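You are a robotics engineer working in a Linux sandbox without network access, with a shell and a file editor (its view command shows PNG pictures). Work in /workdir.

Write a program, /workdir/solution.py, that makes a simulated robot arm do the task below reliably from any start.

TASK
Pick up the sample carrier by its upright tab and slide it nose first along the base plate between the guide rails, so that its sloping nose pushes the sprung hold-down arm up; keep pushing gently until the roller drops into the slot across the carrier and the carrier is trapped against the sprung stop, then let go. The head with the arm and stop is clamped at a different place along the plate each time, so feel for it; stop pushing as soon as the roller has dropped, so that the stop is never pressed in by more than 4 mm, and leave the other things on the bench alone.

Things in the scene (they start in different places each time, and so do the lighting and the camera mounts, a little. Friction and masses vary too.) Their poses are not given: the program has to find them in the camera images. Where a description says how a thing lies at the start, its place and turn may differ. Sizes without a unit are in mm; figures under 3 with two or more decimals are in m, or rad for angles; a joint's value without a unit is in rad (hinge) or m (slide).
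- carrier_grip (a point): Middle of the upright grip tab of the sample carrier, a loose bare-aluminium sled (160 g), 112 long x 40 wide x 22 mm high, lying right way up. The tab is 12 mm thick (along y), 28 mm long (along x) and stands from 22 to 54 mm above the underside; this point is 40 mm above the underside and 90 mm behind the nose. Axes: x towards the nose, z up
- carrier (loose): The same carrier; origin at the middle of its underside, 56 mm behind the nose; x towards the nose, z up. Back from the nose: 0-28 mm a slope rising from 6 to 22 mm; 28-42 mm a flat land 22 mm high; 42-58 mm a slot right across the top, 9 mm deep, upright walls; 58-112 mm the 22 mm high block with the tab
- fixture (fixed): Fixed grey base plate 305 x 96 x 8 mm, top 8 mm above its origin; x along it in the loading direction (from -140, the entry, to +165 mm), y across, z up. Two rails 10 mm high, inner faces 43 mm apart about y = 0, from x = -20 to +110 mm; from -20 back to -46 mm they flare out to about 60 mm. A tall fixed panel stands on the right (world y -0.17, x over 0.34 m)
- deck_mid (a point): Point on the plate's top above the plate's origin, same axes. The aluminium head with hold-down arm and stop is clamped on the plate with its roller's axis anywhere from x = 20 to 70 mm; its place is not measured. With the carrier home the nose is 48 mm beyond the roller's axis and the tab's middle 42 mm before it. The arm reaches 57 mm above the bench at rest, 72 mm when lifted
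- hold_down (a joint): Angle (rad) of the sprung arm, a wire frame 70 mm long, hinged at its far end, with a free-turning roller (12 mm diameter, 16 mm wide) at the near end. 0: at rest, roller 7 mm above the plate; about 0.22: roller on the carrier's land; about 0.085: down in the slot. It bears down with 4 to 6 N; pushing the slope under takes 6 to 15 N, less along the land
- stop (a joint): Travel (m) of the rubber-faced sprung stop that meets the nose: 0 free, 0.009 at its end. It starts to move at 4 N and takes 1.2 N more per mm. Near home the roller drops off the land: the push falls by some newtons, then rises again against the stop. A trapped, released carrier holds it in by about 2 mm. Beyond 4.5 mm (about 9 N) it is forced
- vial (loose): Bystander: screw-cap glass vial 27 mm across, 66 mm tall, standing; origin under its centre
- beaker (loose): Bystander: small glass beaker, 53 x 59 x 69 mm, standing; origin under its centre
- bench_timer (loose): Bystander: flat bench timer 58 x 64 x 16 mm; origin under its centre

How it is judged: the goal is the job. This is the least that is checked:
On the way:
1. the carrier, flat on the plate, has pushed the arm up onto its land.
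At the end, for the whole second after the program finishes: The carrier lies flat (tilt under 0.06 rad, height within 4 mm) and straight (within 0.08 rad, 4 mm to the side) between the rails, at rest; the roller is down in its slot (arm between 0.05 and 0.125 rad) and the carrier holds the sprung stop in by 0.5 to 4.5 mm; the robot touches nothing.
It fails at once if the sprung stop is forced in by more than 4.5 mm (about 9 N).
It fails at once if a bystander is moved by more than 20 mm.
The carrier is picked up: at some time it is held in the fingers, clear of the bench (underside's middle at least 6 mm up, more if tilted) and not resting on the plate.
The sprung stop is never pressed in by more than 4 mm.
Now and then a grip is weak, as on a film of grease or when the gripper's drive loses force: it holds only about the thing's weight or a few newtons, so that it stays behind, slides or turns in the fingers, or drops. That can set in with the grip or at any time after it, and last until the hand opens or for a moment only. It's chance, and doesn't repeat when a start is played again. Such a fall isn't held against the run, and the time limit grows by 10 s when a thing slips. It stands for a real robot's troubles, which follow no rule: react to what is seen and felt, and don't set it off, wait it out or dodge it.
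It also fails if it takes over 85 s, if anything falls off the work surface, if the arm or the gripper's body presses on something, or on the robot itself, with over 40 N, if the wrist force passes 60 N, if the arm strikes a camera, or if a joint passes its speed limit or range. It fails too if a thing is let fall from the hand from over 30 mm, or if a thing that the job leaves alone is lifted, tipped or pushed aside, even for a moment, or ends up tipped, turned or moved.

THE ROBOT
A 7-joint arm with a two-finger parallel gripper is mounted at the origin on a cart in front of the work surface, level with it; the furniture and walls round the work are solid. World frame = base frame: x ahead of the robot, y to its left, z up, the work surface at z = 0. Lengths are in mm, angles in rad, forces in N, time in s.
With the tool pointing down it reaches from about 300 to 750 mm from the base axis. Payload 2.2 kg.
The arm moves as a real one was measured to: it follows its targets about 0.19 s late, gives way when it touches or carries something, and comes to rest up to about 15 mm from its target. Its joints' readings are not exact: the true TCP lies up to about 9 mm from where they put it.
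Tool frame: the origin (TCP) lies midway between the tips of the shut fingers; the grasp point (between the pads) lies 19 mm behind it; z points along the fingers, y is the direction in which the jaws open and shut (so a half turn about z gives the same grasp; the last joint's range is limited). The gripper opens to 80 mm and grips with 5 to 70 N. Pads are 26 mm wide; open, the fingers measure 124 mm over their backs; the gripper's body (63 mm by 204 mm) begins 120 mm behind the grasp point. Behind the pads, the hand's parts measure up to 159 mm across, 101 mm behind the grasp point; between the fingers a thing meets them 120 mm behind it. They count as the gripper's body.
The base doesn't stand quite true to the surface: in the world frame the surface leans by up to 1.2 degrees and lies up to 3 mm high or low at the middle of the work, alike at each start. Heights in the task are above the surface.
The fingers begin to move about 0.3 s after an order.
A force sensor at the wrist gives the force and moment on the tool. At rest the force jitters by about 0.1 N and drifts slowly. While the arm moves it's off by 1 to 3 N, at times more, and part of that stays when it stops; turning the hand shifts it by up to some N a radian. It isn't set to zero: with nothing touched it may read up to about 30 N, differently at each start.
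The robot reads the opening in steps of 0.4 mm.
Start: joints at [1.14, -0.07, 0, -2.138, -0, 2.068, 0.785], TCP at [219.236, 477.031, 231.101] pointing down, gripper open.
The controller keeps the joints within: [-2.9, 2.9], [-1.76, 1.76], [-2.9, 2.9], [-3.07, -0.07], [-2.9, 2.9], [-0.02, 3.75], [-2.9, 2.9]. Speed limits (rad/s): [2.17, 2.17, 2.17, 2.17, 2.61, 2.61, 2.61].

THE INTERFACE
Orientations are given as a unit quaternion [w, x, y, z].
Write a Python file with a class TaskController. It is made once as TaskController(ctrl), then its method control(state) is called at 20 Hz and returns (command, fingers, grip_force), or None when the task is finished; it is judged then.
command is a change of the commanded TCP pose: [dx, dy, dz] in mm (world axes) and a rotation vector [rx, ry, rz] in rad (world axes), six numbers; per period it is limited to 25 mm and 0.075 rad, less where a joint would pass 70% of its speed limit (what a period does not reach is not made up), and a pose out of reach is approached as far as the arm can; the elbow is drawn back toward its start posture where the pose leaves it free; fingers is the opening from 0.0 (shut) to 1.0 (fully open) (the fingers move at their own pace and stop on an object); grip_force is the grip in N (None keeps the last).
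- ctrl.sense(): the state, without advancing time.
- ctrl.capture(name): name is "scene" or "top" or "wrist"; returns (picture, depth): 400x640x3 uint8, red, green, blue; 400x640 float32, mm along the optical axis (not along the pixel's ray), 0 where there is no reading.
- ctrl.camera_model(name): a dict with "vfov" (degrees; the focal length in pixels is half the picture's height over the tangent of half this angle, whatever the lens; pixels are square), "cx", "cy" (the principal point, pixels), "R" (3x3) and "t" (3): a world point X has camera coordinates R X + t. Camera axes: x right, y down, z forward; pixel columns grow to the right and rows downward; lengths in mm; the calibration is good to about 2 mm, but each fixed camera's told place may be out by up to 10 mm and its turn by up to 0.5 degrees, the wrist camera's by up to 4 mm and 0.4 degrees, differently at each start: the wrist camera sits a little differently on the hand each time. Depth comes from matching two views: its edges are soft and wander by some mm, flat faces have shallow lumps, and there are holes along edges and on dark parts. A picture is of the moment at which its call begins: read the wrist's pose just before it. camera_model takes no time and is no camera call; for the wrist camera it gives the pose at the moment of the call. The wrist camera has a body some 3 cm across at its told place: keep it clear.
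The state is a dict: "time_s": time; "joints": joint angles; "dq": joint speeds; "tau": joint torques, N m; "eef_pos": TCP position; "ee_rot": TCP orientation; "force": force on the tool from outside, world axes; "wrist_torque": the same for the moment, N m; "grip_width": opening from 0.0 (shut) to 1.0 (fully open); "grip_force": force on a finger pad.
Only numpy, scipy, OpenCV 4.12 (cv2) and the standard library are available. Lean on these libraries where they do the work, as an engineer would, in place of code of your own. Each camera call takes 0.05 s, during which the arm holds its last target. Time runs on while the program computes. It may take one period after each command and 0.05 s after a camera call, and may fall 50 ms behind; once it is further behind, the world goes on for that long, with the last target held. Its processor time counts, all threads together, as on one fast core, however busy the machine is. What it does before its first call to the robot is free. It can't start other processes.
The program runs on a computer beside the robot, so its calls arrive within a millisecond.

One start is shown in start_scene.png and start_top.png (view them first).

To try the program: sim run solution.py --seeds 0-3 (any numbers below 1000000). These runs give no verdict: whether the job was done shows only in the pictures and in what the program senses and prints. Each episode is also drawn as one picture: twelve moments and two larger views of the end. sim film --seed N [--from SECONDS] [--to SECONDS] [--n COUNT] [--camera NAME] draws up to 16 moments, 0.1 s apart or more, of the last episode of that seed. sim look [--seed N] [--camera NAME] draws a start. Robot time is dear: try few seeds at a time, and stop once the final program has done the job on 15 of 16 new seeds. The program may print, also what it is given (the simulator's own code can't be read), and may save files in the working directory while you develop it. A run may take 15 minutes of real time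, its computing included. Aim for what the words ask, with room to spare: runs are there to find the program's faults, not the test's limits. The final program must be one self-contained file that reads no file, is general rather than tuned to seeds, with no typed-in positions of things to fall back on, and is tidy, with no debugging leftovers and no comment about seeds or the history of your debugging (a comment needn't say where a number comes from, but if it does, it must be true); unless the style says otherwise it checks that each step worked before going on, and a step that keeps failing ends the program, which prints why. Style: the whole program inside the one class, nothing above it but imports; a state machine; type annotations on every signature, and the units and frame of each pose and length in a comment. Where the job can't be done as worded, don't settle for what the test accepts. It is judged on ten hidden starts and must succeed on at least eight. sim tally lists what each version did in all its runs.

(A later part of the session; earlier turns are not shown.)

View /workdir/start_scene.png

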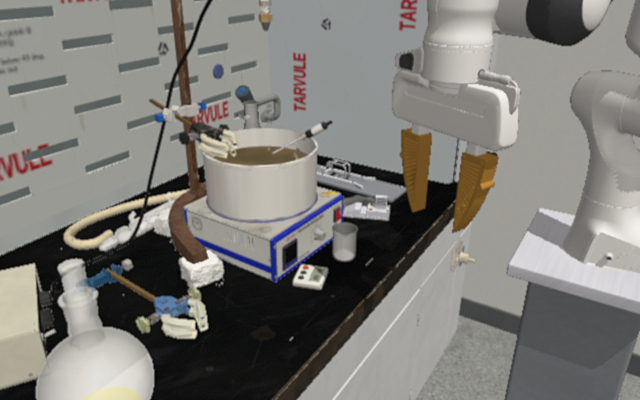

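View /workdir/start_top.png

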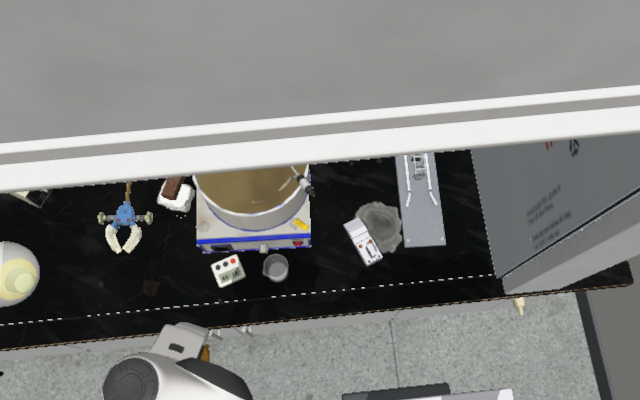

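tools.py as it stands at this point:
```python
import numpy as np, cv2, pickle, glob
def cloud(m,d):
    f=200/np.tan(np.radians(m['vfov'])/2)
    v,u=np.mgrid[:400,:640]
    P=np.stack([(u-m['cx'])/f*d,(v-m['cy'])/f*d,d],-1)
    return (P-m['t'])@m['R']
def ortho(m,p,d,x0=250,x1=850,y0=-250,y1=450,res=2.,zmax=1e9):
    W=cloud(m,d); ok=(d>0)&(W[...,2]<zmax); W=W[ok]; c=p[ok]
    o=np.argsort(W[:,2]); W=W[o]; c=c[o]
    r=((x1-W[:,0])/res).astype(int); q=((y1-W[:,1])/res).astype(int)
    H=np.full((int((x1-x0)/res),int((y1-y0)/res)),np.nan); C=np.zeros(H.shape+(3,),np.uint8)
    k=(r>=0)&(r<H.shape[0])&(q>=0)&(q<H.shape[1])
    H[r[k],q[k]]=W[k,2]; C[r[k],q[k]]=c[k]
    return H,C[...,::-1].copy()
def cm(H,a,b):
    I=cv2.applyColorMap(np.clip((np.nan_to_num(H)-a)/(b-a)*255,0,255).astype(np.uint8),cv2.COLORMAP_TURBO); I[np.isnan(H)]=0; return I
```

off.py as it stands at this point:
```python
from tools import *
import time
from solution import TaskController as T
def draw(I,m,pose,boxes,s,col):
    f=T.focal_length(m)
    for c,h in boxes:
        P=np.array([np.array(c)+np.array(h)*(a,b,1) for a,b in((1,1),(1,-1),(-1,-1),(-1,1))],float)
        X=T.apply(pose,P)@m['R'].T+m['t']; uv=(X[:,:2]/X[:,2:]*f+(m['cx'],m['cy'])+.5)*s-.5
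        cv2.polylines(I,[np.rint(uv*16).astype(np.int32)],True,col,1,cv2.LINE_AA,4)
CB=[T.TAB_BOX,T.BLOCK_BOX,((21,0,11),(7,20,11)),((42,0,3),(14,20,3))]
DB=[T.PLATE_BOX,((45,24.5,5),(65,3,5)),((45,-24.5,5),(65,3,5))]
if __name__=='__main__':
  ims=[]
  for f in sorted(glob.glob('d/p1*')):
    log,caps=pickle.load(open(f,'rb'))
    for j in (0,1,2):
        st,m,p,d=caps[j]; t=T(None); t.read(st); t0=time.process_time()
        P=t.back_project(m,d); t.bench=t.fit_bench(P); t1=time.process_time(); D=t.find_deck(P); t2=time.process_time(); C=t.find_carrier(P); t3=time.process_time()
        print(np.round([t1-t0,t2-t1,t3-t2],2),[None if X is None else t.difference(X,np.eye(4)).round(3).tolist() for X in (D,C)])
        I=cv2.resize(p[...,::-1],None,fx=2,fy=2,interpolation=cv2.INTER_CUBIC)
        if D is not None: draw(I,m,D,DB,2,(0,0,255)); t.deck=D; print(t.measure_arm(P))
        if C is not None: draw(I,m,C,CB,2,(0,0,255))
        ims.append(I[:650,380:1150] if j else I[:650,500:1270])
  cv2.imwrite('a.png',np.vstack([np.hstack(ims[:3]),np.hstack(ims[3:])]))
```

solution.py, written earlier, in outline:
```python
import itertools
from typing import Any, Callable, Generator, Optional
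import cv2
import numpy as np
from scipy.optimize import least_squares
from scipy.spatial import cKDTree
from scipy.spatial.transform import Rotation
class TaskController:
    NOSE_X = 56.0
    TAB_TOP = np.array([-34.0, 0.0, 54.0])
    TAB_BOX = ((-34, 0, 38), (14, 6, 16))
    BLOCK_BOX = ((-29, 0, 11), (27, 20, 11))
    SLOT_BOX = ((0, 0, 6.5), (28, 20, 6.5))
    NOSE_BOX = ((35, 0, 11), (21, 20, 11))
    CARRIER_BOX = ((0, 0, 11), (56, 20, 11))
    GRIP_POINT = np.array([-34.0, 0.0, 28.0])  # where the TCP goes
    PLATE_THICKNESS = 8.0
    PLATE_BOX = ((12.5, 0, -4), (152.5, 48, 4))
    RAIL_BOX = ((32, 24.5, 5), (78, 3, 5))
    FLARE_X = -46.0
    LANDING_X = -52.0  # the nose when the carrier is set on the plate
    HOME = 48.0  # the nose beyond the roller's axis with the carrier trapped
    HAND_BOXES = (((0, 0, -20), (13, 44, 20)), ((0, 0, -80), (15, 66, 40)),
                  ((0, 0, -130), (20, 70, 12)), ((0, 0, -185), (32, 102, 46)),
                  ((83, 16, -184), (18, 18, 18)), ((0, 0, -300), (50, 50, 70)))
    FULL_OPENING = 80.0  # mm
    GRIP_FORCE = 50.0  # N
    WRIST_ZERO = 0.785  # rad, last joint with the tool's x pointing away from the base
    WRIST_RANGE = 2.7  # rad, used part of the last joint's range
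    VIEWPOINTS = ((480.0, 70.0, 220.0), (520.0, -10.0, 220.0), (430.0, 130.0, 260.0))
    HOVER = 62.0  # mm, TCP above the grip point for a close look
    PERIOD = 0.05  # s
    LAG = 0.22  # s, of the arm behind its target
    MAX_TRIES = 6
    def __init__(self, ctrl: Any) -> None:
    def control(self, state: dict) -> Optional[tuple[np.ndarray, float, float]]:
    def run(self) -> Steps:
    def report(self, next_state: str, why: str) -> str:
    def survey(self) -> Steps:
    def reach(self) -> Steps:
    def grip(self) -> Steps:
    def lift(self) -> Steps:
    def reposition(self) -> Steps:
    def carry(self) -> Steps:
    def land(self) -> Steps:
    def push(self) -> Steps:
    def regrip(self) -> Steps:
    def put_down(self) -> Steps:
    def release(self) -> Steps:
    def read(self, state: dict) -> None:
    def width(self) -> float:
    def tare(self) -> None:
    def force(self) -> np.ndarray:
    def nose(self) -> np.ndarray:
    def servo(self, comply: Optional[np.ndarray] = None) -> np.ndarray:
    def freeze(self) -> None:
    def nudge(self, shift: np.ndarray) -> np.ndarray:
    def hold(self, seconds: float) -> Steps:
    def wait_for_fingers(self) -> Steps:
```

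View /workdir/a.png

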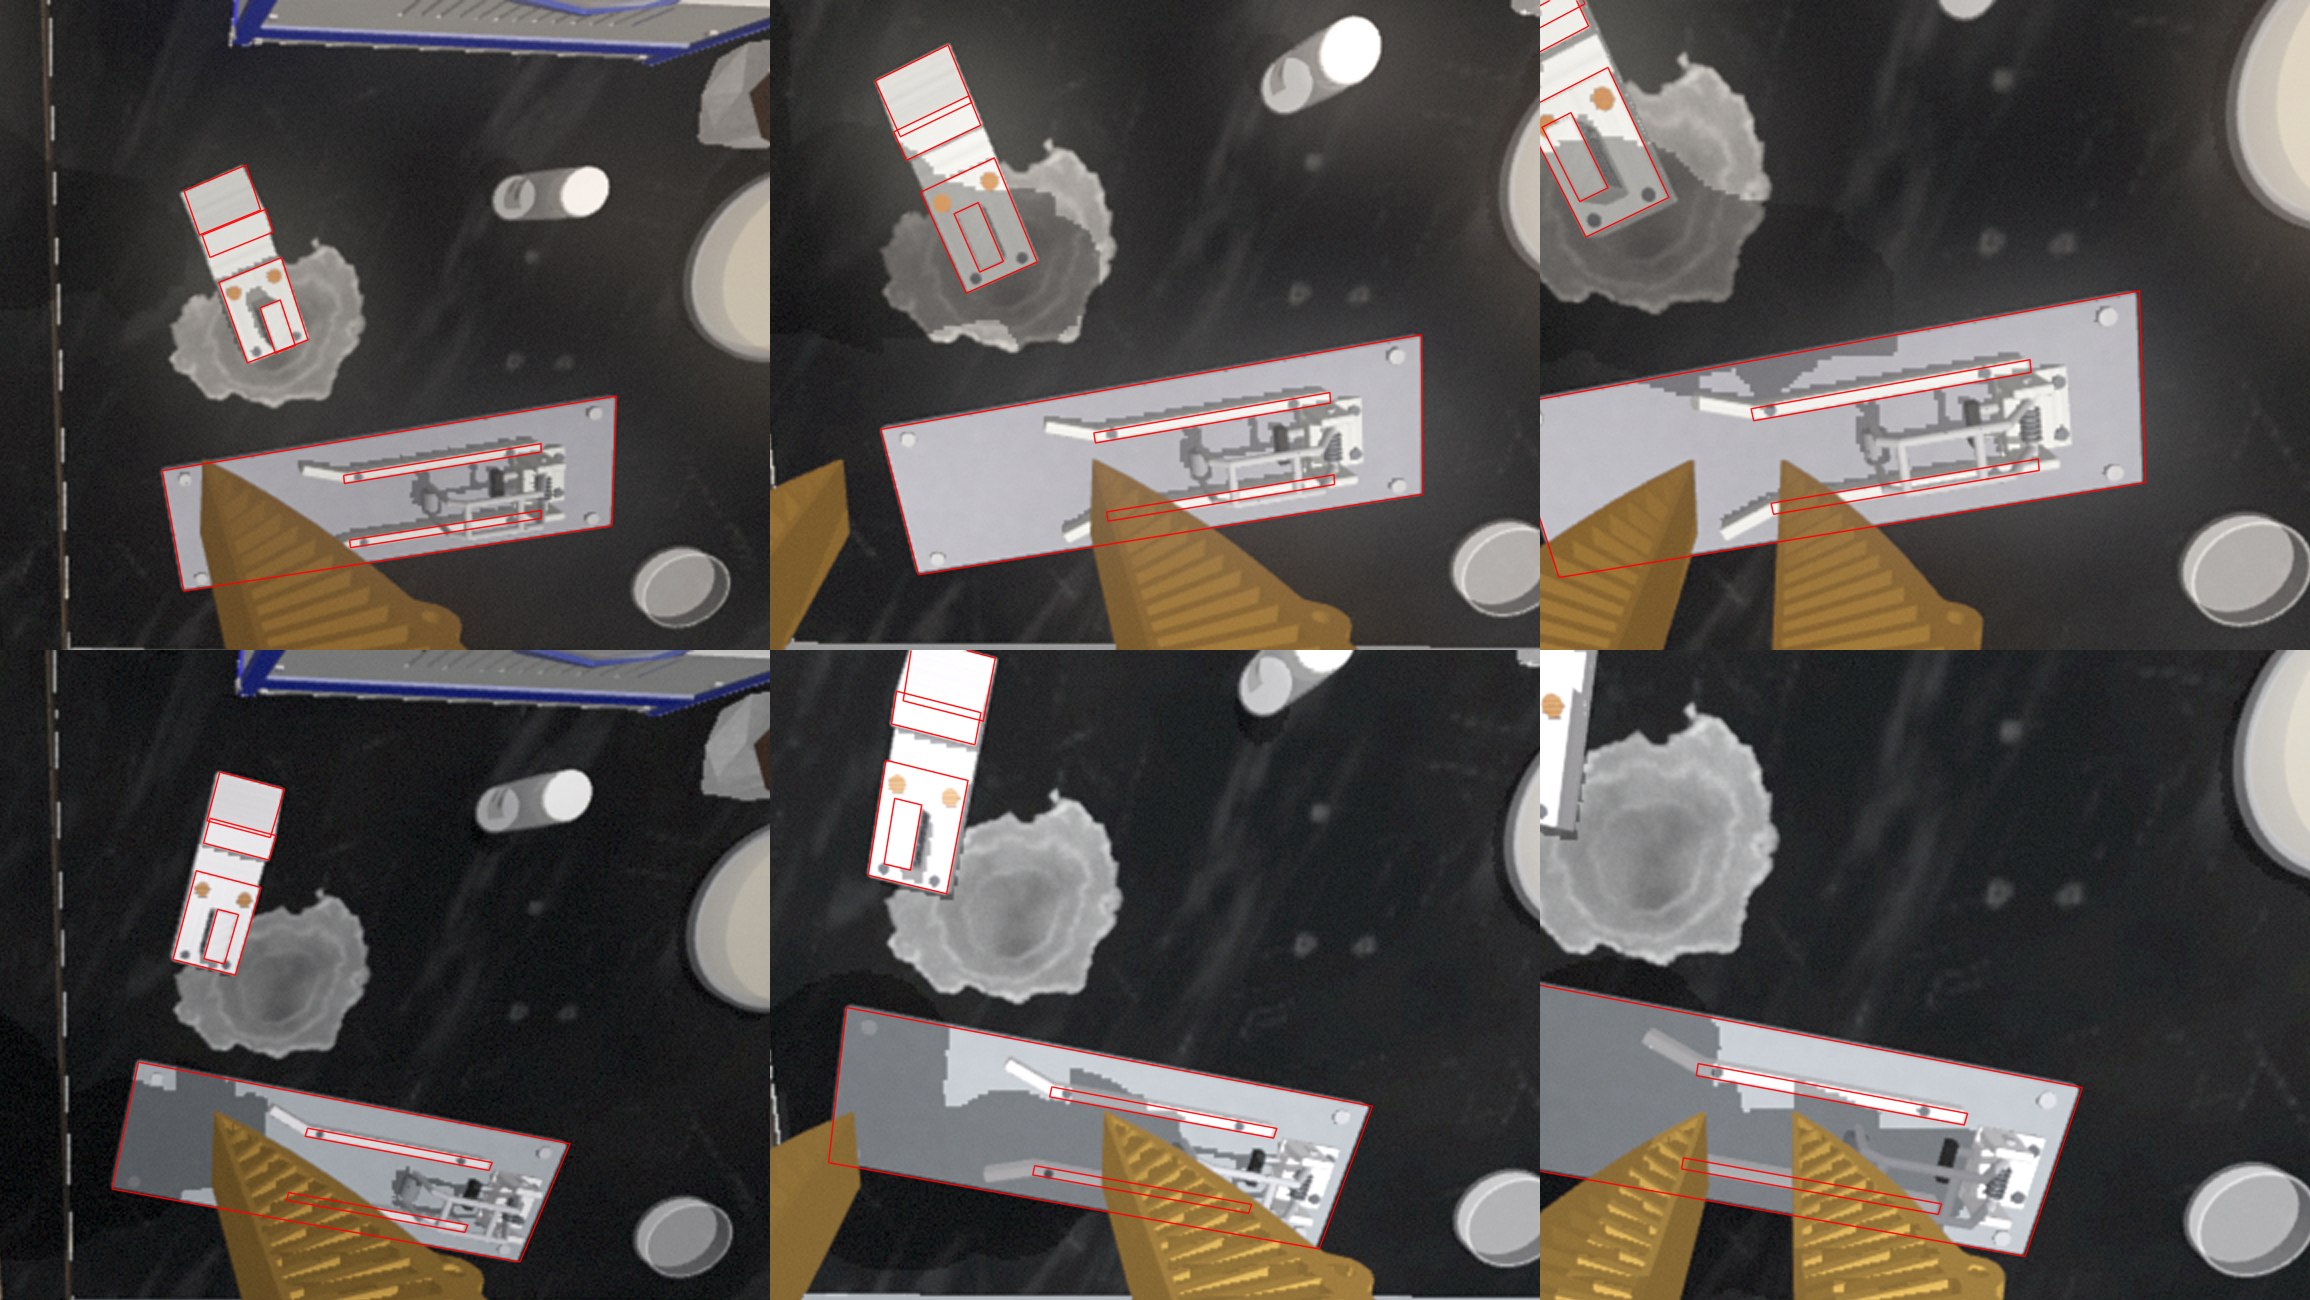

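```bash
cd /workdir; cat > wrap.txt <<'E'


import pickle as _pk
_Base = TaskController
class _Ctrl:
    def __init__(s, c, o): s.c=c; s.o=o
    def sense(s): return s.c.sense()
    def camera_model(s,n): return s.c.camera_model(n)
    def capture(s,n):
        st=s.c.sense(); m=s.c.camera_model(n); p,d=s.c.capture(n)
        s.o.caps.append((n,st,m,p,d,s.o.phase)); return p,d
class TaskController(_Base):
    def __init__(s,c):
        s.caps=[]; s.log=[]; s.phase='start'; s.ev=[]
        super().__init__(_Ctrl(c,s))
    def report(s,n,w):
        s.phase=n; s.ev.append(dict(t=s.state['time_s'],n=n,deck=s.deck,carrier=s.carrier,cit=s.carrier_in_tool,roller=s.roller_x,rest=s.arm_rest,bench=s.bench,tool=s.tool,obst=s.obstacles)); return super().report(n,w)
    def control(s,st):
        if not s.log: s.tag='%+.1f'%st['force'][0]
        try: r=super().control(st)
        except Exception:
            import traceback; print(traceback.format_exc()); r=None
        s.log.append(dict(st=st,tool=s.tool,target=s.target,cmd=s.commanded,ph=s.phase,f=s.force(),nose=s.nose() if s.deck is not None else None))
        if r is None or (st['time_s']>83 and not hasattr(s,'sv')):
            s.sv=1; _pk.dump((s.log,s.caps,s.ev),open('d/r%s.pkl'%s.tag,'wb')); print('tag',s.tag)
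        return r
E
cat > dev.sh <<'E'
cat solution.py ${2:-/dev/null} wrap.txt > dev.py; sim run dev.py --seeds $1
E
bash dev.sh 0
```

```text
seed 0: ran (46.47 s, 1.02 s of it while the program computed)
  peaks (forces smoothed over 0.04 s; joint_speed as a share of its limit): {'wrist_N': 10.31, 'joint_speed': 0.5}
  printed:
      3.0 s: carrier and fixture found -> reach
      8.2 s: the fingers met something on the way down -> survey
     10.1 s: carrier and fixture found -> reach
     14.5 s: the fingers met something on the way down -> survey
     16.3 s: carrier and fixture found -> reach
     20.7 s: the fingers met something on the way down -> survey
     22.6 s: carrier and fixture found -> reach
     26.9 s: the fingers met something on the way down -> survey
     28.8 s: carrier and fixture found -> reach
     33.3 s: fingers around the tab -> grip
     36.1 s: bad grip, 25.5 mm wide -> survey
     38.0 s: carrier and fixture found -> reach
     42.4 s: fingers around the tab -> grip
     45.2 s: bad grip, 25.5 mm wide -> survey
     45.2 s: 'survey' was tried 6 times -> failed
    tag +7.4
seed 0 drawn, picture: /workdir/pics/film_11_0.png
1 run
```

```bash
cd /workdir; cat > an.py <<'E'
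import sys
from tools import *
from solution import TaskController as T
np.set_printoptions(suppress=True,linewidth=200)
def load(tag): return pickle.load(open('d/r%s.pkl'%tag,'rb'))
if __name__=='__main__':
    log,caps,ev=load(sys.argv[1]); a,b,n=map(float,sys.argv[2:5])
    for l in [l for l in log if a<=l['st']['time_s']<=b][::int(n)]:
        e=T.difference(l['tool'],l['target']); c=T.difference(l['cmd'],l['tool'])
        print('%.2f'%l['st']['time_s'],l['ph'],l['tool'][:3,3].round(1),'e',e[:3].round(1),(e[3:]*1000).round(),'c',c[:3].round(1),'F',l['f'].round(1),'w %.1f %.0f'%(l['st']['grip_width']*80,l['st']['grip_force']))
E
python3 an.py +7.4 3 9 2; python3 an.py +7.4 32 36 2
cat > ims.py <<'E'
from an import *
from off import draw,CB,DB
log,caps,ev=load(sys.argv[1]); ims=[]
for t in map(float,sys.argv[2:]):
    n,st,m,p,d,ph=min(caps,key=lambda c:abs(c[1]['time_s']-t)); I=p[...,::-1].copy(); cv2.putText(I,'%.2f %s'%(st['time_s'],ph),(5,15),0,.5,(0,255,255))
    W=cloud(m,d); ims.append(np.vstack([I,cm(np.where(d>0,W[...,2],np.nan),-5,80)]))
cv2.imwrite('a.png',np.hstack(ims))
E
python3 ims.py +7.4 6 31 34.5
```

View /workdir/a.png

```text
3.26 reach [481.5  73.5 218.3] e [-0.3 -0.5  1.3] [ -1.   1. -17.] c [ 5.7  3.7 -1.6] F [-1.5  0.  -0.2] w 19.9 0
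3.36 reach [481.4  73.6 218.3] e [-1.  -1.3  5.7] [ -0.   0. -62.] c [ 6.6  4.8 -7.8] F [-1.6 -0.3 -0.1] w 19.9 0
3.46 reach [481.4  74.1 217.6] e [-1.8 -2.  12. ] [   1.    1. -112.] c [  8.2   5.8 -17.7] F [-2.   0.1  0.4] w 19.9 0
3.56 reach [483.   75.3 214.8] e [-1.5 -2.4 18.3] [   2.   -1. -153.] c [  7.3   6.2 -28.6] F [-1.7 -0.9  0.5] w 22.3 0
3.66 reach [485.4  76.9 207.8] e [-0.4 -2.6 21.9] [   4.   -4. -184.] c [  4.5   6.2 -35.2] F [-2.5 -0.5  0.5] w 30.7 0
3.76 reach [486.8  78.6 195.9] e [-0.5 -3.  21.6] [   3.   -4. -207.] c [  3.6   6.4 -34.2] F [-2.  -0.6  1.1] w 40.5 0
3.86 reach [486.9  80.3 181.3] e [-2.  -3.5 19.4] [   0.   -1. -225.] c [  5.8   7.  -28.6] F [-2.6 -0.5 -0.2] w 50.2 0
3.96 reach [487.   82.2 167.7] e [-3.5 -3.9 18.4] [  -2.    1. -236.] c [  8.5   7.4 -24.2] F [-3.5 -0.3 -0.6] w 53.7 0
4.06 reach [488.4  84.4 156.7] e [-3.7 -3.8 19.8] [  -2.    1. -239.] c [  9.    7.1 -24.7] F [-3.5 -1.4  0.5] w 54.1 0
4.16 reach [490.9  86.8 147.6] e [-2.7 -3.6 22.3] [   0.   -3. -233.] c [  7.4   6.5 -28.9] F [-3.7 -2.8 -0.2] w 54.1 0
4.26 reach [493.   88.8 138.1] e [-2.  -3.4 23.4] [   2.   -5. -219.] c [  5.8   6.1 -31.9] F [-3.8 -2.6  0.9] w 54.1 0
4.36 reach [494.1  90.4 126.8] e [-2.1 -3.4 21.1] [   2.   -5. -195.] c [  5.8   6.2 -29.5] F [-4.3 -2.4 -0.3] w 54.1 0
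4.46 reach [494.4  92.  114.4] e [-2.6 -3.1 15.7] [  -1.   -2. -162.] c [  7.    5.9 -21.2] F [-3.8 -2.3 -0.6] w 54.1 0
4.56 reach [495.   93.6 103.1] e [-2.6 -2.3  9. ] [  -4.    1. -121.] c [ 7.7  4.8 -9.9] F [-4.  -2.2 -1. ] w 54.1 0
4.66 reach [495.8  94.9  95.1] e [-2.1 -1.2  2.6] [ -4.   3. -70.] c [7.4 3.4 1.2] F [-4.1 -3.5 -0.8] w 54.1 0
4.76 reach [496.4  95.4  91.6] e [0. 0. 0.] [0. 0. 0.] c [6.8 2.7 6.4] F [-4.4 -3.5 -0.8] w 54.1 0
4.86 reach [497.2  95.1  91.9] e [0. 0. 0.] [0. 0. 0.] c [6.  3.  6.2] F [-4.5 -3.7 -0.2] w 54.1 0
4.96 reach [498.4  94.9  92.6] e [0. 0. 0.] [0. 0. 0.] c [4.8 3.3 5.5] F [-4.4 -3.4 -0.1] w 54.1 0
5.06 reach [499.   94.9  93. ] e [0. 0. 0.] [0. 0. 0.] c [4.2 3.2 5. ] F [-4.4 -3.5 -0.2] w 54.1 0
5.16 reach [499.1  95.1  93.1] e [0. 0. 0.] [0. 0. 0.] c [4.1 3.  5. ] F [-4.7 -3.6 -0.2] w 54.1 0
5.26 reach [499.   95.4  93. ] e [0. 0. 0.] [0. 0. 0.] c [4.2 2.8 5.1] F [-4.5 -3.6  0.1] w 54.1 0
5.36 reach [499.   95.5  93. ] e [0. 0. 0.] [0. 0. 0.] c [4.3 2.6 5.1] F [-4.6 -3.4  0.1] w 54.1 0
5.46 reach [499.   95.6  92.9] e [0. 0. 0.] [0. 0. 0.] c [4.3 2.5 5.1] F [-4.6 -3.6 -0. ] w 54.1 0
5.56 reach [498.9  95.7  92.9] e [0. 0. 0.] [0. 0. 0.] c [4.3 2.4 5.2] F [-4.5 -3.5  0. ] w 54.1 0
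5.66 reach [498.9  95.8  92.9] e [0. 0. 0.] [0. 0. 0.] c [4.3 2.4 5.2] F [-4.4 -3.5 -0.1] w 54.1 0
5.76 reach [498.9  95.8  92.8] e [ 0.  -0.4  1.2] [ 0.  0. -1.] c [4.4 2.9 3.3] F [-4.4 -3.6 -0.1] w 54.1 0
5.97 reach [498.9  95.9  92.8] e [ 0.1 -2.8  8.9] [  2.   0. -10.] c [ 4.2  6.4 -8.2] F [-4.4 -3.7  0.1] w 54.1 0
6.07 reach [499.1  96.6  92.8] e [ 0.5 -5.4 19.2] [  3.  -1. -20.] c [  3.5  10.5 -25.2] F [-4.5 -3.6  0.5] w 54.1 0
6.17 reach [500.2  99.3  90.3] e [ 1.6 -5.3 24.4] [  5.  -6. -19.] c [  1.1  10.4 -37.9] F [-4.5 -4.   1.6] w 54.1 0
6.27 reach [499.9 103.5  80.4] e [ 1.3 -1.5 15.7] [ 4. -9. -7.] c [  1.    4.3 -28.9] F [-5. -4.  1.] w 54.1 0
6.37 reach [497.3 107.   65.4] e [-1.3  2.   1.2] [-0. -3.  4.] c [ 5.8 -2.4 -4.3] F [-5.  -3.4 -0.7] w 54.1 0
6.47 reach [494.4 107.1  53.8] e [-4.1  2.2 -6.9] [-5.  8.  7.] c [12.4 -3.7 15.1] F [-5.2 -3.2 -1.7] w 54.1 0
6.57 reach [495.1 104.5  52.3] e [-3.5 -0.3 -2.5] [-6. 10.  2.] c [12.8  0.8 13.6] F [-5.6 -3.9 -1.1] w 54.1 0
6.67 reach [501.1 101.8  57.2] e [ 2.5 -2.9  9.5] [-3. -1. -4.] c [ 1.6  6.5 -5. ] F [-3.6 -3.8  0.1] w 54.1 0
6.77 reach [504.3 100.8  60.4] e [ 5.8 -3.7 19.8] [ 0. -8. -5.] c [ -6.4   9.6 -25. ] F [-4.4 -4.2  0.9] w 54.1 0
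6.87 reach [502.5 102.8  57.5] e [ 4.  -1.7 22.8] [ 2. -6. -2.] c [ -5.    7.  -34.7] F [-4.  -3.7  1.8] w 54.1 0
6.97 reach [498.3 106.2  47.6] e [-0.2  1.8 16.4] [ 3. -3.  4.] c [  2.3   0.4 -28. ] F [-4.6 -3.4  0.9] w 54.1 0
7.07 reach [494.7 107.6  34. ] e [-3.7  3.3  3.3] [1. 2. 8.] c [ 9.8 -3.5 -6.8] F [-5.2 -3.1 -0.1] w 54.1 0
7.17 reach [493.7 105.9  23.5] e [-0.  -0.  -0.4] [0. 0. 0.] c [ 3.9  1.8 -3.9] F [-6.  -1.2  5.2] w 54.1 4
7.27 reach [497.8 105.3  25.3] e [ 4.1 -0.6 -1.7] [ 3. -7. -5.] c [-4.6  3.1 -3.3] F [-4.1 -3.1  1.1] w 54.1 0
7.37 reach [498.1 104.4  25.2] e [ 4.4 -1.6 -7.2] [ 3. -7. -6.] c [-6.9  5.3  4.4] F [-4.  -3.9  0.2] w 54.1 0
7.47 reach [495.7 105.8  23.9] e [  1.9  -0.4 -15.7] [ 3. -3. -3.] c [-3.6  3.3 19.4] F [-4.3 -4.5  1.3] w 54.1 1
7.57 reach [495.8 107.9  24.9] e [  1.9   1.6 -23. ] [ 4. -5.  0.] c [-4.4 -0.9 34.6] F [-4.2 -3.3 -0.8] w 54.1 0
7.67 reach [495.2 109.4  29.8] e [  1.4   3.  -26.9] [ 6. -4.  2.] c [-4.  -4.5 45.2] F [-4.8 -3.2 -1.6] w 54.1 0
7.77 reach [494.2 109.7  41.1] e [  0.4   3.1 -24.3] [7. 1. 2.] c [-2.4 -6.1 43.8] F [-4.8 -3.2 -0.9] w 54.1 0
7.87 reach [494.6 109.6  57.3] e [  0.7   2.9 -16. ] [10.  1. -0.] c [-3.3 -7.  30. ] F [-4.2 -3.3  0.5] w 54.1 0
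7.97 reach [495.6 108.8  72.8] e [ 1.7  2.  -6.9] [11. -4.  1.] c [-5.7 -6.4 12.2] F [-4.3 -3.5  1.1] w 54.1 0
8.07 reach [495.8 107.5  82.4] e [ 1.8  0.6 -1.5] [10. -8.  4.] c [-6.7 -4.3  0.3] F [-4.7 -3.3  1.1] w 54.1 0
8.17 survey [494.8 106.7  84.7] e [ 0.9 -0.1 -1.2] [ 6. -6. 11.] c [-5.5 -2.9 -1.4] F [-4.4 -3.7  0.6] w 54.1 0
8.27 survey [492.8 106.8  83.5] e [-0.7  0.9 -5.8] [ 4. -1. 44.] c [-2.1 -4.2  5.9] F [-4.5 -3.6 -0.1] w 54.1 0
8.37 survey [491.6 107.4  83. ] e [ -1.3   3.2 -12.5] [ 3.  3. 95.] c [-0.1 -8.  17.5] F [-4.6 -3.8  0.1] w 54.1 0
8.47 survey [491.4 107.1  83.3] e [ -0.6   5.2 -20.8] [  3.   5. 144.] c [ -0.3 -11.7  33. ] F [-4.8 -3.4 -0.7] w 54.1 0
8.57 survey [491.9 105.2  87.6] e [  0.9   6.2 -27. ] [  1.   8. 180.] c [ -2.3 -13.7  46.2] F [-4.1 -3.3 -1.8] w 54.1 0
8.67 survey [492.9 102.3  98.5] e [  3.2   6.6 -28. ] [  0.  10. 205.] c [ -6.4 -14.5  49.8] F [-4.2 -3.3 -1.8] w 54.1 0
8.77 survey [493.6  99.  115.1] e [  5.3   6.9 -24.3] [  0.   7. 224.] c [-11.1 -14.8  43.3] F [-2.8 -2.3 -0.5] w 54.1 0
8.87 survey [492.6  95.5 133. ] e [  5.7   7.  -19.8] [  1.   2. 237.] c [-13.  -14.9  32.9] F [-4.7 -2.  -0.8] w 54.1 0
8.97 survey [490.1  91.7 148.6] e [  4.5   6.8 -17.6] [  1.  -1. 244.] c [-11.8 -14.6  25.6] F [-4.4 -2.6  1.4] w 54.1 0
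32.02 reach [517.8 110.   73.1] e [7.7 2.8 8.3] [  4. -22.   8.] c [-14.   -9.2  -9.1] F [-4.2 -3.3  1.4] w 54.1 0
32.12 reach [514.  108.4  71.9] e [3.9 1.2 7.2] [  2. -11.   5.] c [ -9.2  -6.9 -10.2] F [-4.2 -3.5  0.6] w 54.1 0
32.22 reach [508.7 106.7  67.4] e [-1.4 -0.5  2.7] [-1. -0.  3.] c [ 0.4 -4.  -3.7] F [-4.5 -3.7 -0. ] w 54.1 0
32.32 reach [505.2 105.9  63.6] e [-4.9 -1.3 -1.2] [-3.  8.  2.] c [ 8.4 -2.1  3.4] F [-4.8 -4.  -0.8] w 54.1 0
32.42 reach [504.7 105.8  62.6] e [-5.4 -1.4 -2.2] [-3. 10.  2.] c [11.4 -1.3  6.1] F [-4.7 -3.6 -0. ] w 54.1 0
32.52 reach [506.2 106.1  63.6] e [-3.8 -1.  -1.1] [-3.  7.  2.] c [10.3 -1.5  4.7] F [-4.7 -3.6 -0. ] w 54.1 0
32.62 reach [508.8 106.7  65.4] e [-1.2 -0.5  1.2] [-2.  2.  1.] c [ 6.5 -2.3  0.8] F [-4.4 -3.8  0.4] w 54.1 0
32.72 reach [510.3 107.   66.4] e [ 0.2 -0.1  5.7] [-1. -0.  1.] c [ 3.9 -2.8 -6.4] F [-4.2 -3.5  0.5] w 54.1 0
32.82 reach [510.2 107.   66.2] e [ 0.2  0.  11.4] [-1.  0.  1.] c [  3.9  -2.9 -15.9] F [-4.4 -3.6  0.7] w 54.1 0
32.92 reach [509.5 106.9  64.1] e [-0.5 -0.  16.3] [-2.  3.  1.] c [  5.3  -2.8 -25.3] F [-4.6 -3.7  0.7] w 54.1 0
33.02 reach [509.8 107.   58.3] e [-0.2  0.3 17.6] [-1.  3.  0.] c [  4.8  -3.3 -29.1] F [-4.6 -3.7  0.7] w 54.1 0
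33.12 reach [510.3 107.2  48.4] e [ 0.4  0.5 13.6] [-0.  1.  0.] c [  3.7  -3.8 -23.2] F [-3.9 -3.1  0.5] w 54.1 0
33.22 reach [509.8 106.9  36.9] e [-0.2  0.3  5.6] [-0.  2. -0.] c [ 4.7 -3.5 -9.2] F [-3.6 -3.2 -0.3] w 54.1 0
33.32 grip [508.8 106.4  27.9] e [0. 0. 0.] [0. 0. 0.] c [ 5.7 -3.  -0.2] F [-4.1 -3.6 -0.7] w 54.1 0
33.42 grip [508.2 106.1  24.5] e [0. 0. 0.] [0. 0. 0.] c [ 6.2 -2.7  3.2] F [-4.5 -3.7 -0.5] w 54.1 0
33.52 grip [508.5 106.1  24.5] e [0. 0. 0.] [0. 0. 0.] c [ 5.9 -2.8  3.1] F [-4.5 -3.5  0.1] w 54.1 0
33.62 grip [508.7 106.2  24.6] e [0. 0. 0.] [0. 0. 0.] c [ 5.7 -2.8  3.1] F [-4.4 -3.5 -0. ] w 52.0 0
33.72 grip [508.7 106.2  24.6] e [0. 0. 0.] [0. 0. 0.] c [ 5.7 -2.8  3.1] F [-4.4 -3.5  0.1] w 43.3 0
33.82 grip [508.8 106.2  24.6] e [0. 0. 0.] [0. 0. 0.] c [ 5.7 -2.8  3.1] F [-4.4 -3.6  0.1] w 33.5 0
33.92 grip [508.8 106.2  24.6] e [0. 0. 0.] [0. 0. 0.] c [ 5.6 -2.8  3. ] F [-5.  -3.8  2. ] w 25.5 50
34.02 grip [508.9 106.2  24.7] e [0. 0. 0.] [0. 0. 0.] c [ 5.5 -2.8  3. ] F [-5.1 -3.4  1. ] w 25.5 50
34.12 grip [508.9 106.2  24.7] e [0. 0. 0.] [0. 0. 0.] c [ 5.5 -2.8  3. ] F [-5.  -3.5  1.1] w 25.5 50
34.27 grip [508.9 106.2  24.7] e [0. 0. 0.] [0. 0. 0.] c [ 5.5 -2.8  3. ] F [-4.9 -3.5  1.1] w 25.5 50
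34.37 grip [508.9 106.2  24.7] e [0. 0. 0.] [0. 0. 0.] c [ 5.6 -2.8  3. ] F [-5.  -3.6  1.2] w 25.5 50
34.47 grip [508.9 106.2  24.7] e [0. 0. 0.] [0. 0. 0.] c [ 5.6 -2.8  3. ] F [-4.9 -3.5  1. ] w 25.5 50
34.57 grip [509.  106.1  24.7] e [0. 0. 0.] [0. 0. 0.] c [ 5.5 -2.8  2.9] F [-4.4 -3.6  0.4] w 31.4 0
34.67 grip [509.  106.1  24.7] e [0. 0. 0.] [0. 0. 0.] c [ 5.4 -2.7  2.9] F [-4.5 -3.5  0.2] w 41.2 0
34.77 grip [509.  106.   24.8] e [0. 0. 0.] [0. 0. 0.] c [ 5.4 -2.6  2.9] F [-4.4 -3.5  0.3] w 50.6 0
34.87 grip [509.1 106.   24.8] e [0. 0. 0.] [0. 0. 0.] c [ 5.4 -2.6  2.9] F [-4.4 -3.5  0.3] w 53.7 0
34.97 grip [509.  106.   24.7] e [0. 0. 0.] [0. 0. 0.] c [ 5.4 -2.6  2.9] F [-4.4 -3.6  0.1] w 54.1 0
35.07 grip [509.1 105.9  24.7] e [-0.  -0.  -0.4] [0. 0. 0.] c [ 5.4 -2.6  3.6] F [-4.4 -3.6  0.2] w 54.1 0
35.17 grip [509.  105.9  24.7] e [-0.  -0.1 -3.4] [-0.  0. -0.] c [ 5.4 -2.5  7.6] F [-4.5 -3.5  0.1] w 54.1 0
35.27 grip [509.1 105.9  24.8] e [-0.  -0.2 -8.9] [ 0. -0. -0.] c [ 5.4 -2.3 16. ] F [-4.5 -3.7  0.1] w 54.1 0
35.37 grip [510.  106.1  25.7] e [  0.8  -0.1 -15.1] [ 0. -2. -0.] c [ 3.6 -2.5 27. ] F [-4.3 -3.6 -0.2] w 54.1 0
35.47 grip [512.7 106.7  29.8] e [  3.5   0.3 -19.3] [  2. -10.  -0.] c [-2.3 -3.4 35.4] F [-4.9 -4.1 -0.5] w 54.1 0
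35.57 grip [514.5 107.   38. ] e [  5.3   0.4 -20. ] [  3. -15.  -0.] c [-7.5 -4.  37.7] F [-3.8 -4.3 -0.6] w 54.1 0
35.67 grip [513.4 106.5  49.5] e [  4.2  -0.2 -17.1] [  1. -10.  -1.] c [-7.4 -2.8 32.8] F [-4.3 -3.6 -0.1] w 54.1 0
35.77 grip [511.6 105.8  62.4] e [  2.4  -1.1 -12.1] [-1. -5. -1.] c [-5.3 -1.1 23.1] F [-4.  -3.7 -0.2] w 54.1 0
35.87 grip [510.8 105.4  73.2] e [ 1.5 -1.6 -7.6] [-1. -6. -2.] c [-4.4  0.3 13.4] F [-4.4 -3.3  0.6] w 54.1 0
35.97 grip [510.8 105.3  80.1] e [ 1.4 -1.8 -5.1] [-1. -8. -2.] c [-4.9  1.2  7.8] F [-4.3 -3.7  0.9] w 54.1 0
```

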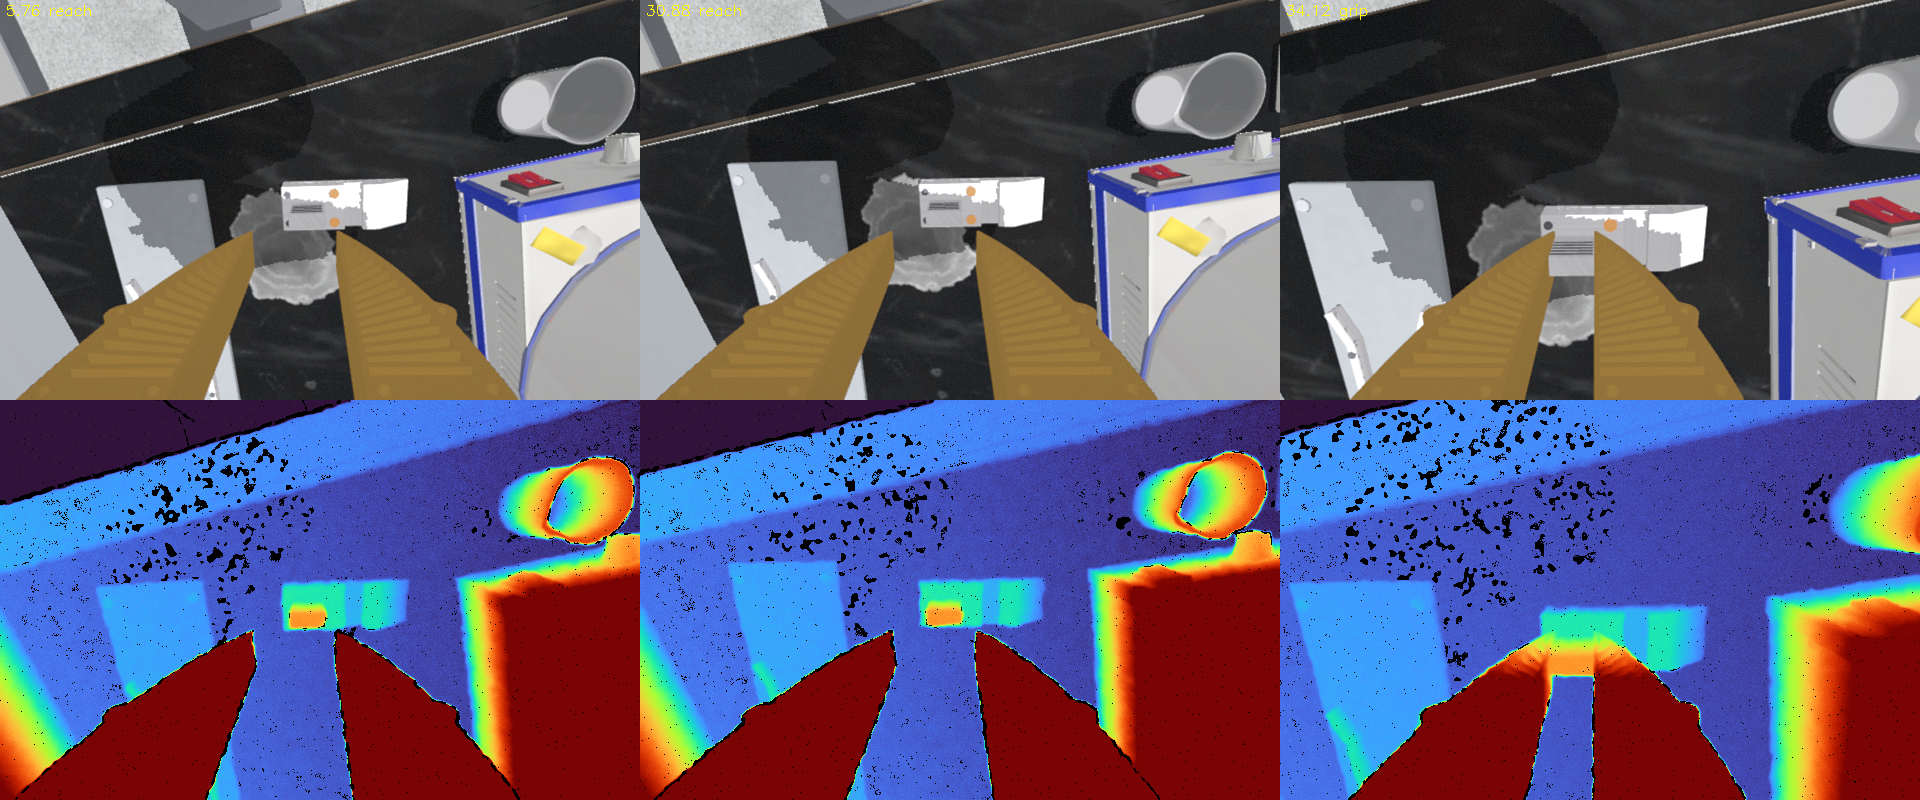

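```bash
cd /workdir; cat > ident.py <<'E'
from an import *
def fk(q):
    a=[0,0,0,82.5,-82.5,0,88]; d=[333,0,316,0,384,0,0]; al=[0,-1,1,1,-1,1,1]
    M=np.eye(4); Z=[];O=[]
    for i in range(7):
        c,s=np.cos(al[i]*np.pi/2),np.sin(al[i]*np.pi/2); ct,st=np.cos(q[i]),np.sin(q[i])
        M=M@np.array([[ct,-st,0,a[i]],[st*c,ct*c,-s,-s*d[i]],[st*s,ct*s,c,c*d[i]],[0,0,0,1]]); Z.append(M[:3,2]);O.append(M[:3,3])
    return M,np.array(Z),np.array(O)
def jac(q,p):
    M,Z,O=fk(q); return np.vstack([np.cross(Z,p-O).T,Z.T])
if __name__=='__main__':
  log,caps,ev=load('+7.4')
  t=np.array([l['st']['time_s'] for l in log]); dq=np.array([l['st']['dq'] for l in log]); ddq=np.gradient(dq,t,axis=0)
  l=log[0]; print(T.into(fk(l['st']['joints'])[0],l['tool'][:3,3]))
  for lag in (1,2,3):
    A=[];b=[]
    for i in range(5,len(log)-1):
        l=log[i]; J=jac(l['st']['joints'],l['tool'][:3,3]); w=np.r_[1,1,1,300,300,300]
        A.append(w[:,None]*np.hstack([J*dq[i],J*ddq[i],J*np.tanh(dq[i]/0.01),J])); b.append(w*T.difference(log[i-lag]['cmd'],l['tool']))
    A=np.vstack(A);b=np.concatenate(b); x=np.linalg.lstsq(A,b,rcond=None)[0]
    print(lag,(A@x-b).reshape(-1,6).std(0).round(2),b.reshape(-1,6).std(0).round(1)); print(x.reshape(4,7).round(4))
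E
python3 ident.py
```

```text
[ -0.   -0.  312.3]
1 [4.08 2.5  4.98 2.38 2.96 2.38] [ 9.  10.3 18.5  3.2  4.  38. ]
[[ 0.1913  0.1854  0.1502  0.214   0.1375  0.2135  0.1891]
 [ 0.014   0.0195  0.016   0.0165  0.0083  0.0142  0.0126]
 [ 0.0005  0.0043  0.0036 -0.0023  0.0126  0.0089  0.0166]
 [ 0.0289 -0.0086 -0.0293 -0.006  -0.0036  0.0061 -0.0007]]
2 [3.27 2.09 2.6  2.24 2.59 1.98] [ 7.7  8.  15.   3.1  3.9 29.1]
[[ 0.1417  0.161   0.1045  0.1781  0.0933  0.1825  0.1423]
 [ 0.01    0.0136  0.008   0.0102  0.0025  0.0087  0.0042]
 [ 0.0011  0.0031  0.0042 -0.0003  0.0131  0.0099  0.0146]
 [ 0.0294 -0.0082 -0.0298 -0.0052 -0.0035  0.0057 -0.0008]]
3 [2.78 1.93 1.87 2.17 2.4  2.01] [ 6.4  5.7 11.3  3.   3.7 20.2]
[[ 0.0923  0.1273  0.0578  0.1353  0.0509  0.139   0.0929]
 [ 0.0056  0.0069  0.0017  0.0034 -0.002   0.0027 -0.0022]
 [ 0.0015  0.0021  0.0045  0.0014  0.013   0.0117  0.0138]
 [ 0.0303 -0.0079 -0.0308 -0.0047 -0.0034  0.0054 -0.001 ]]
```

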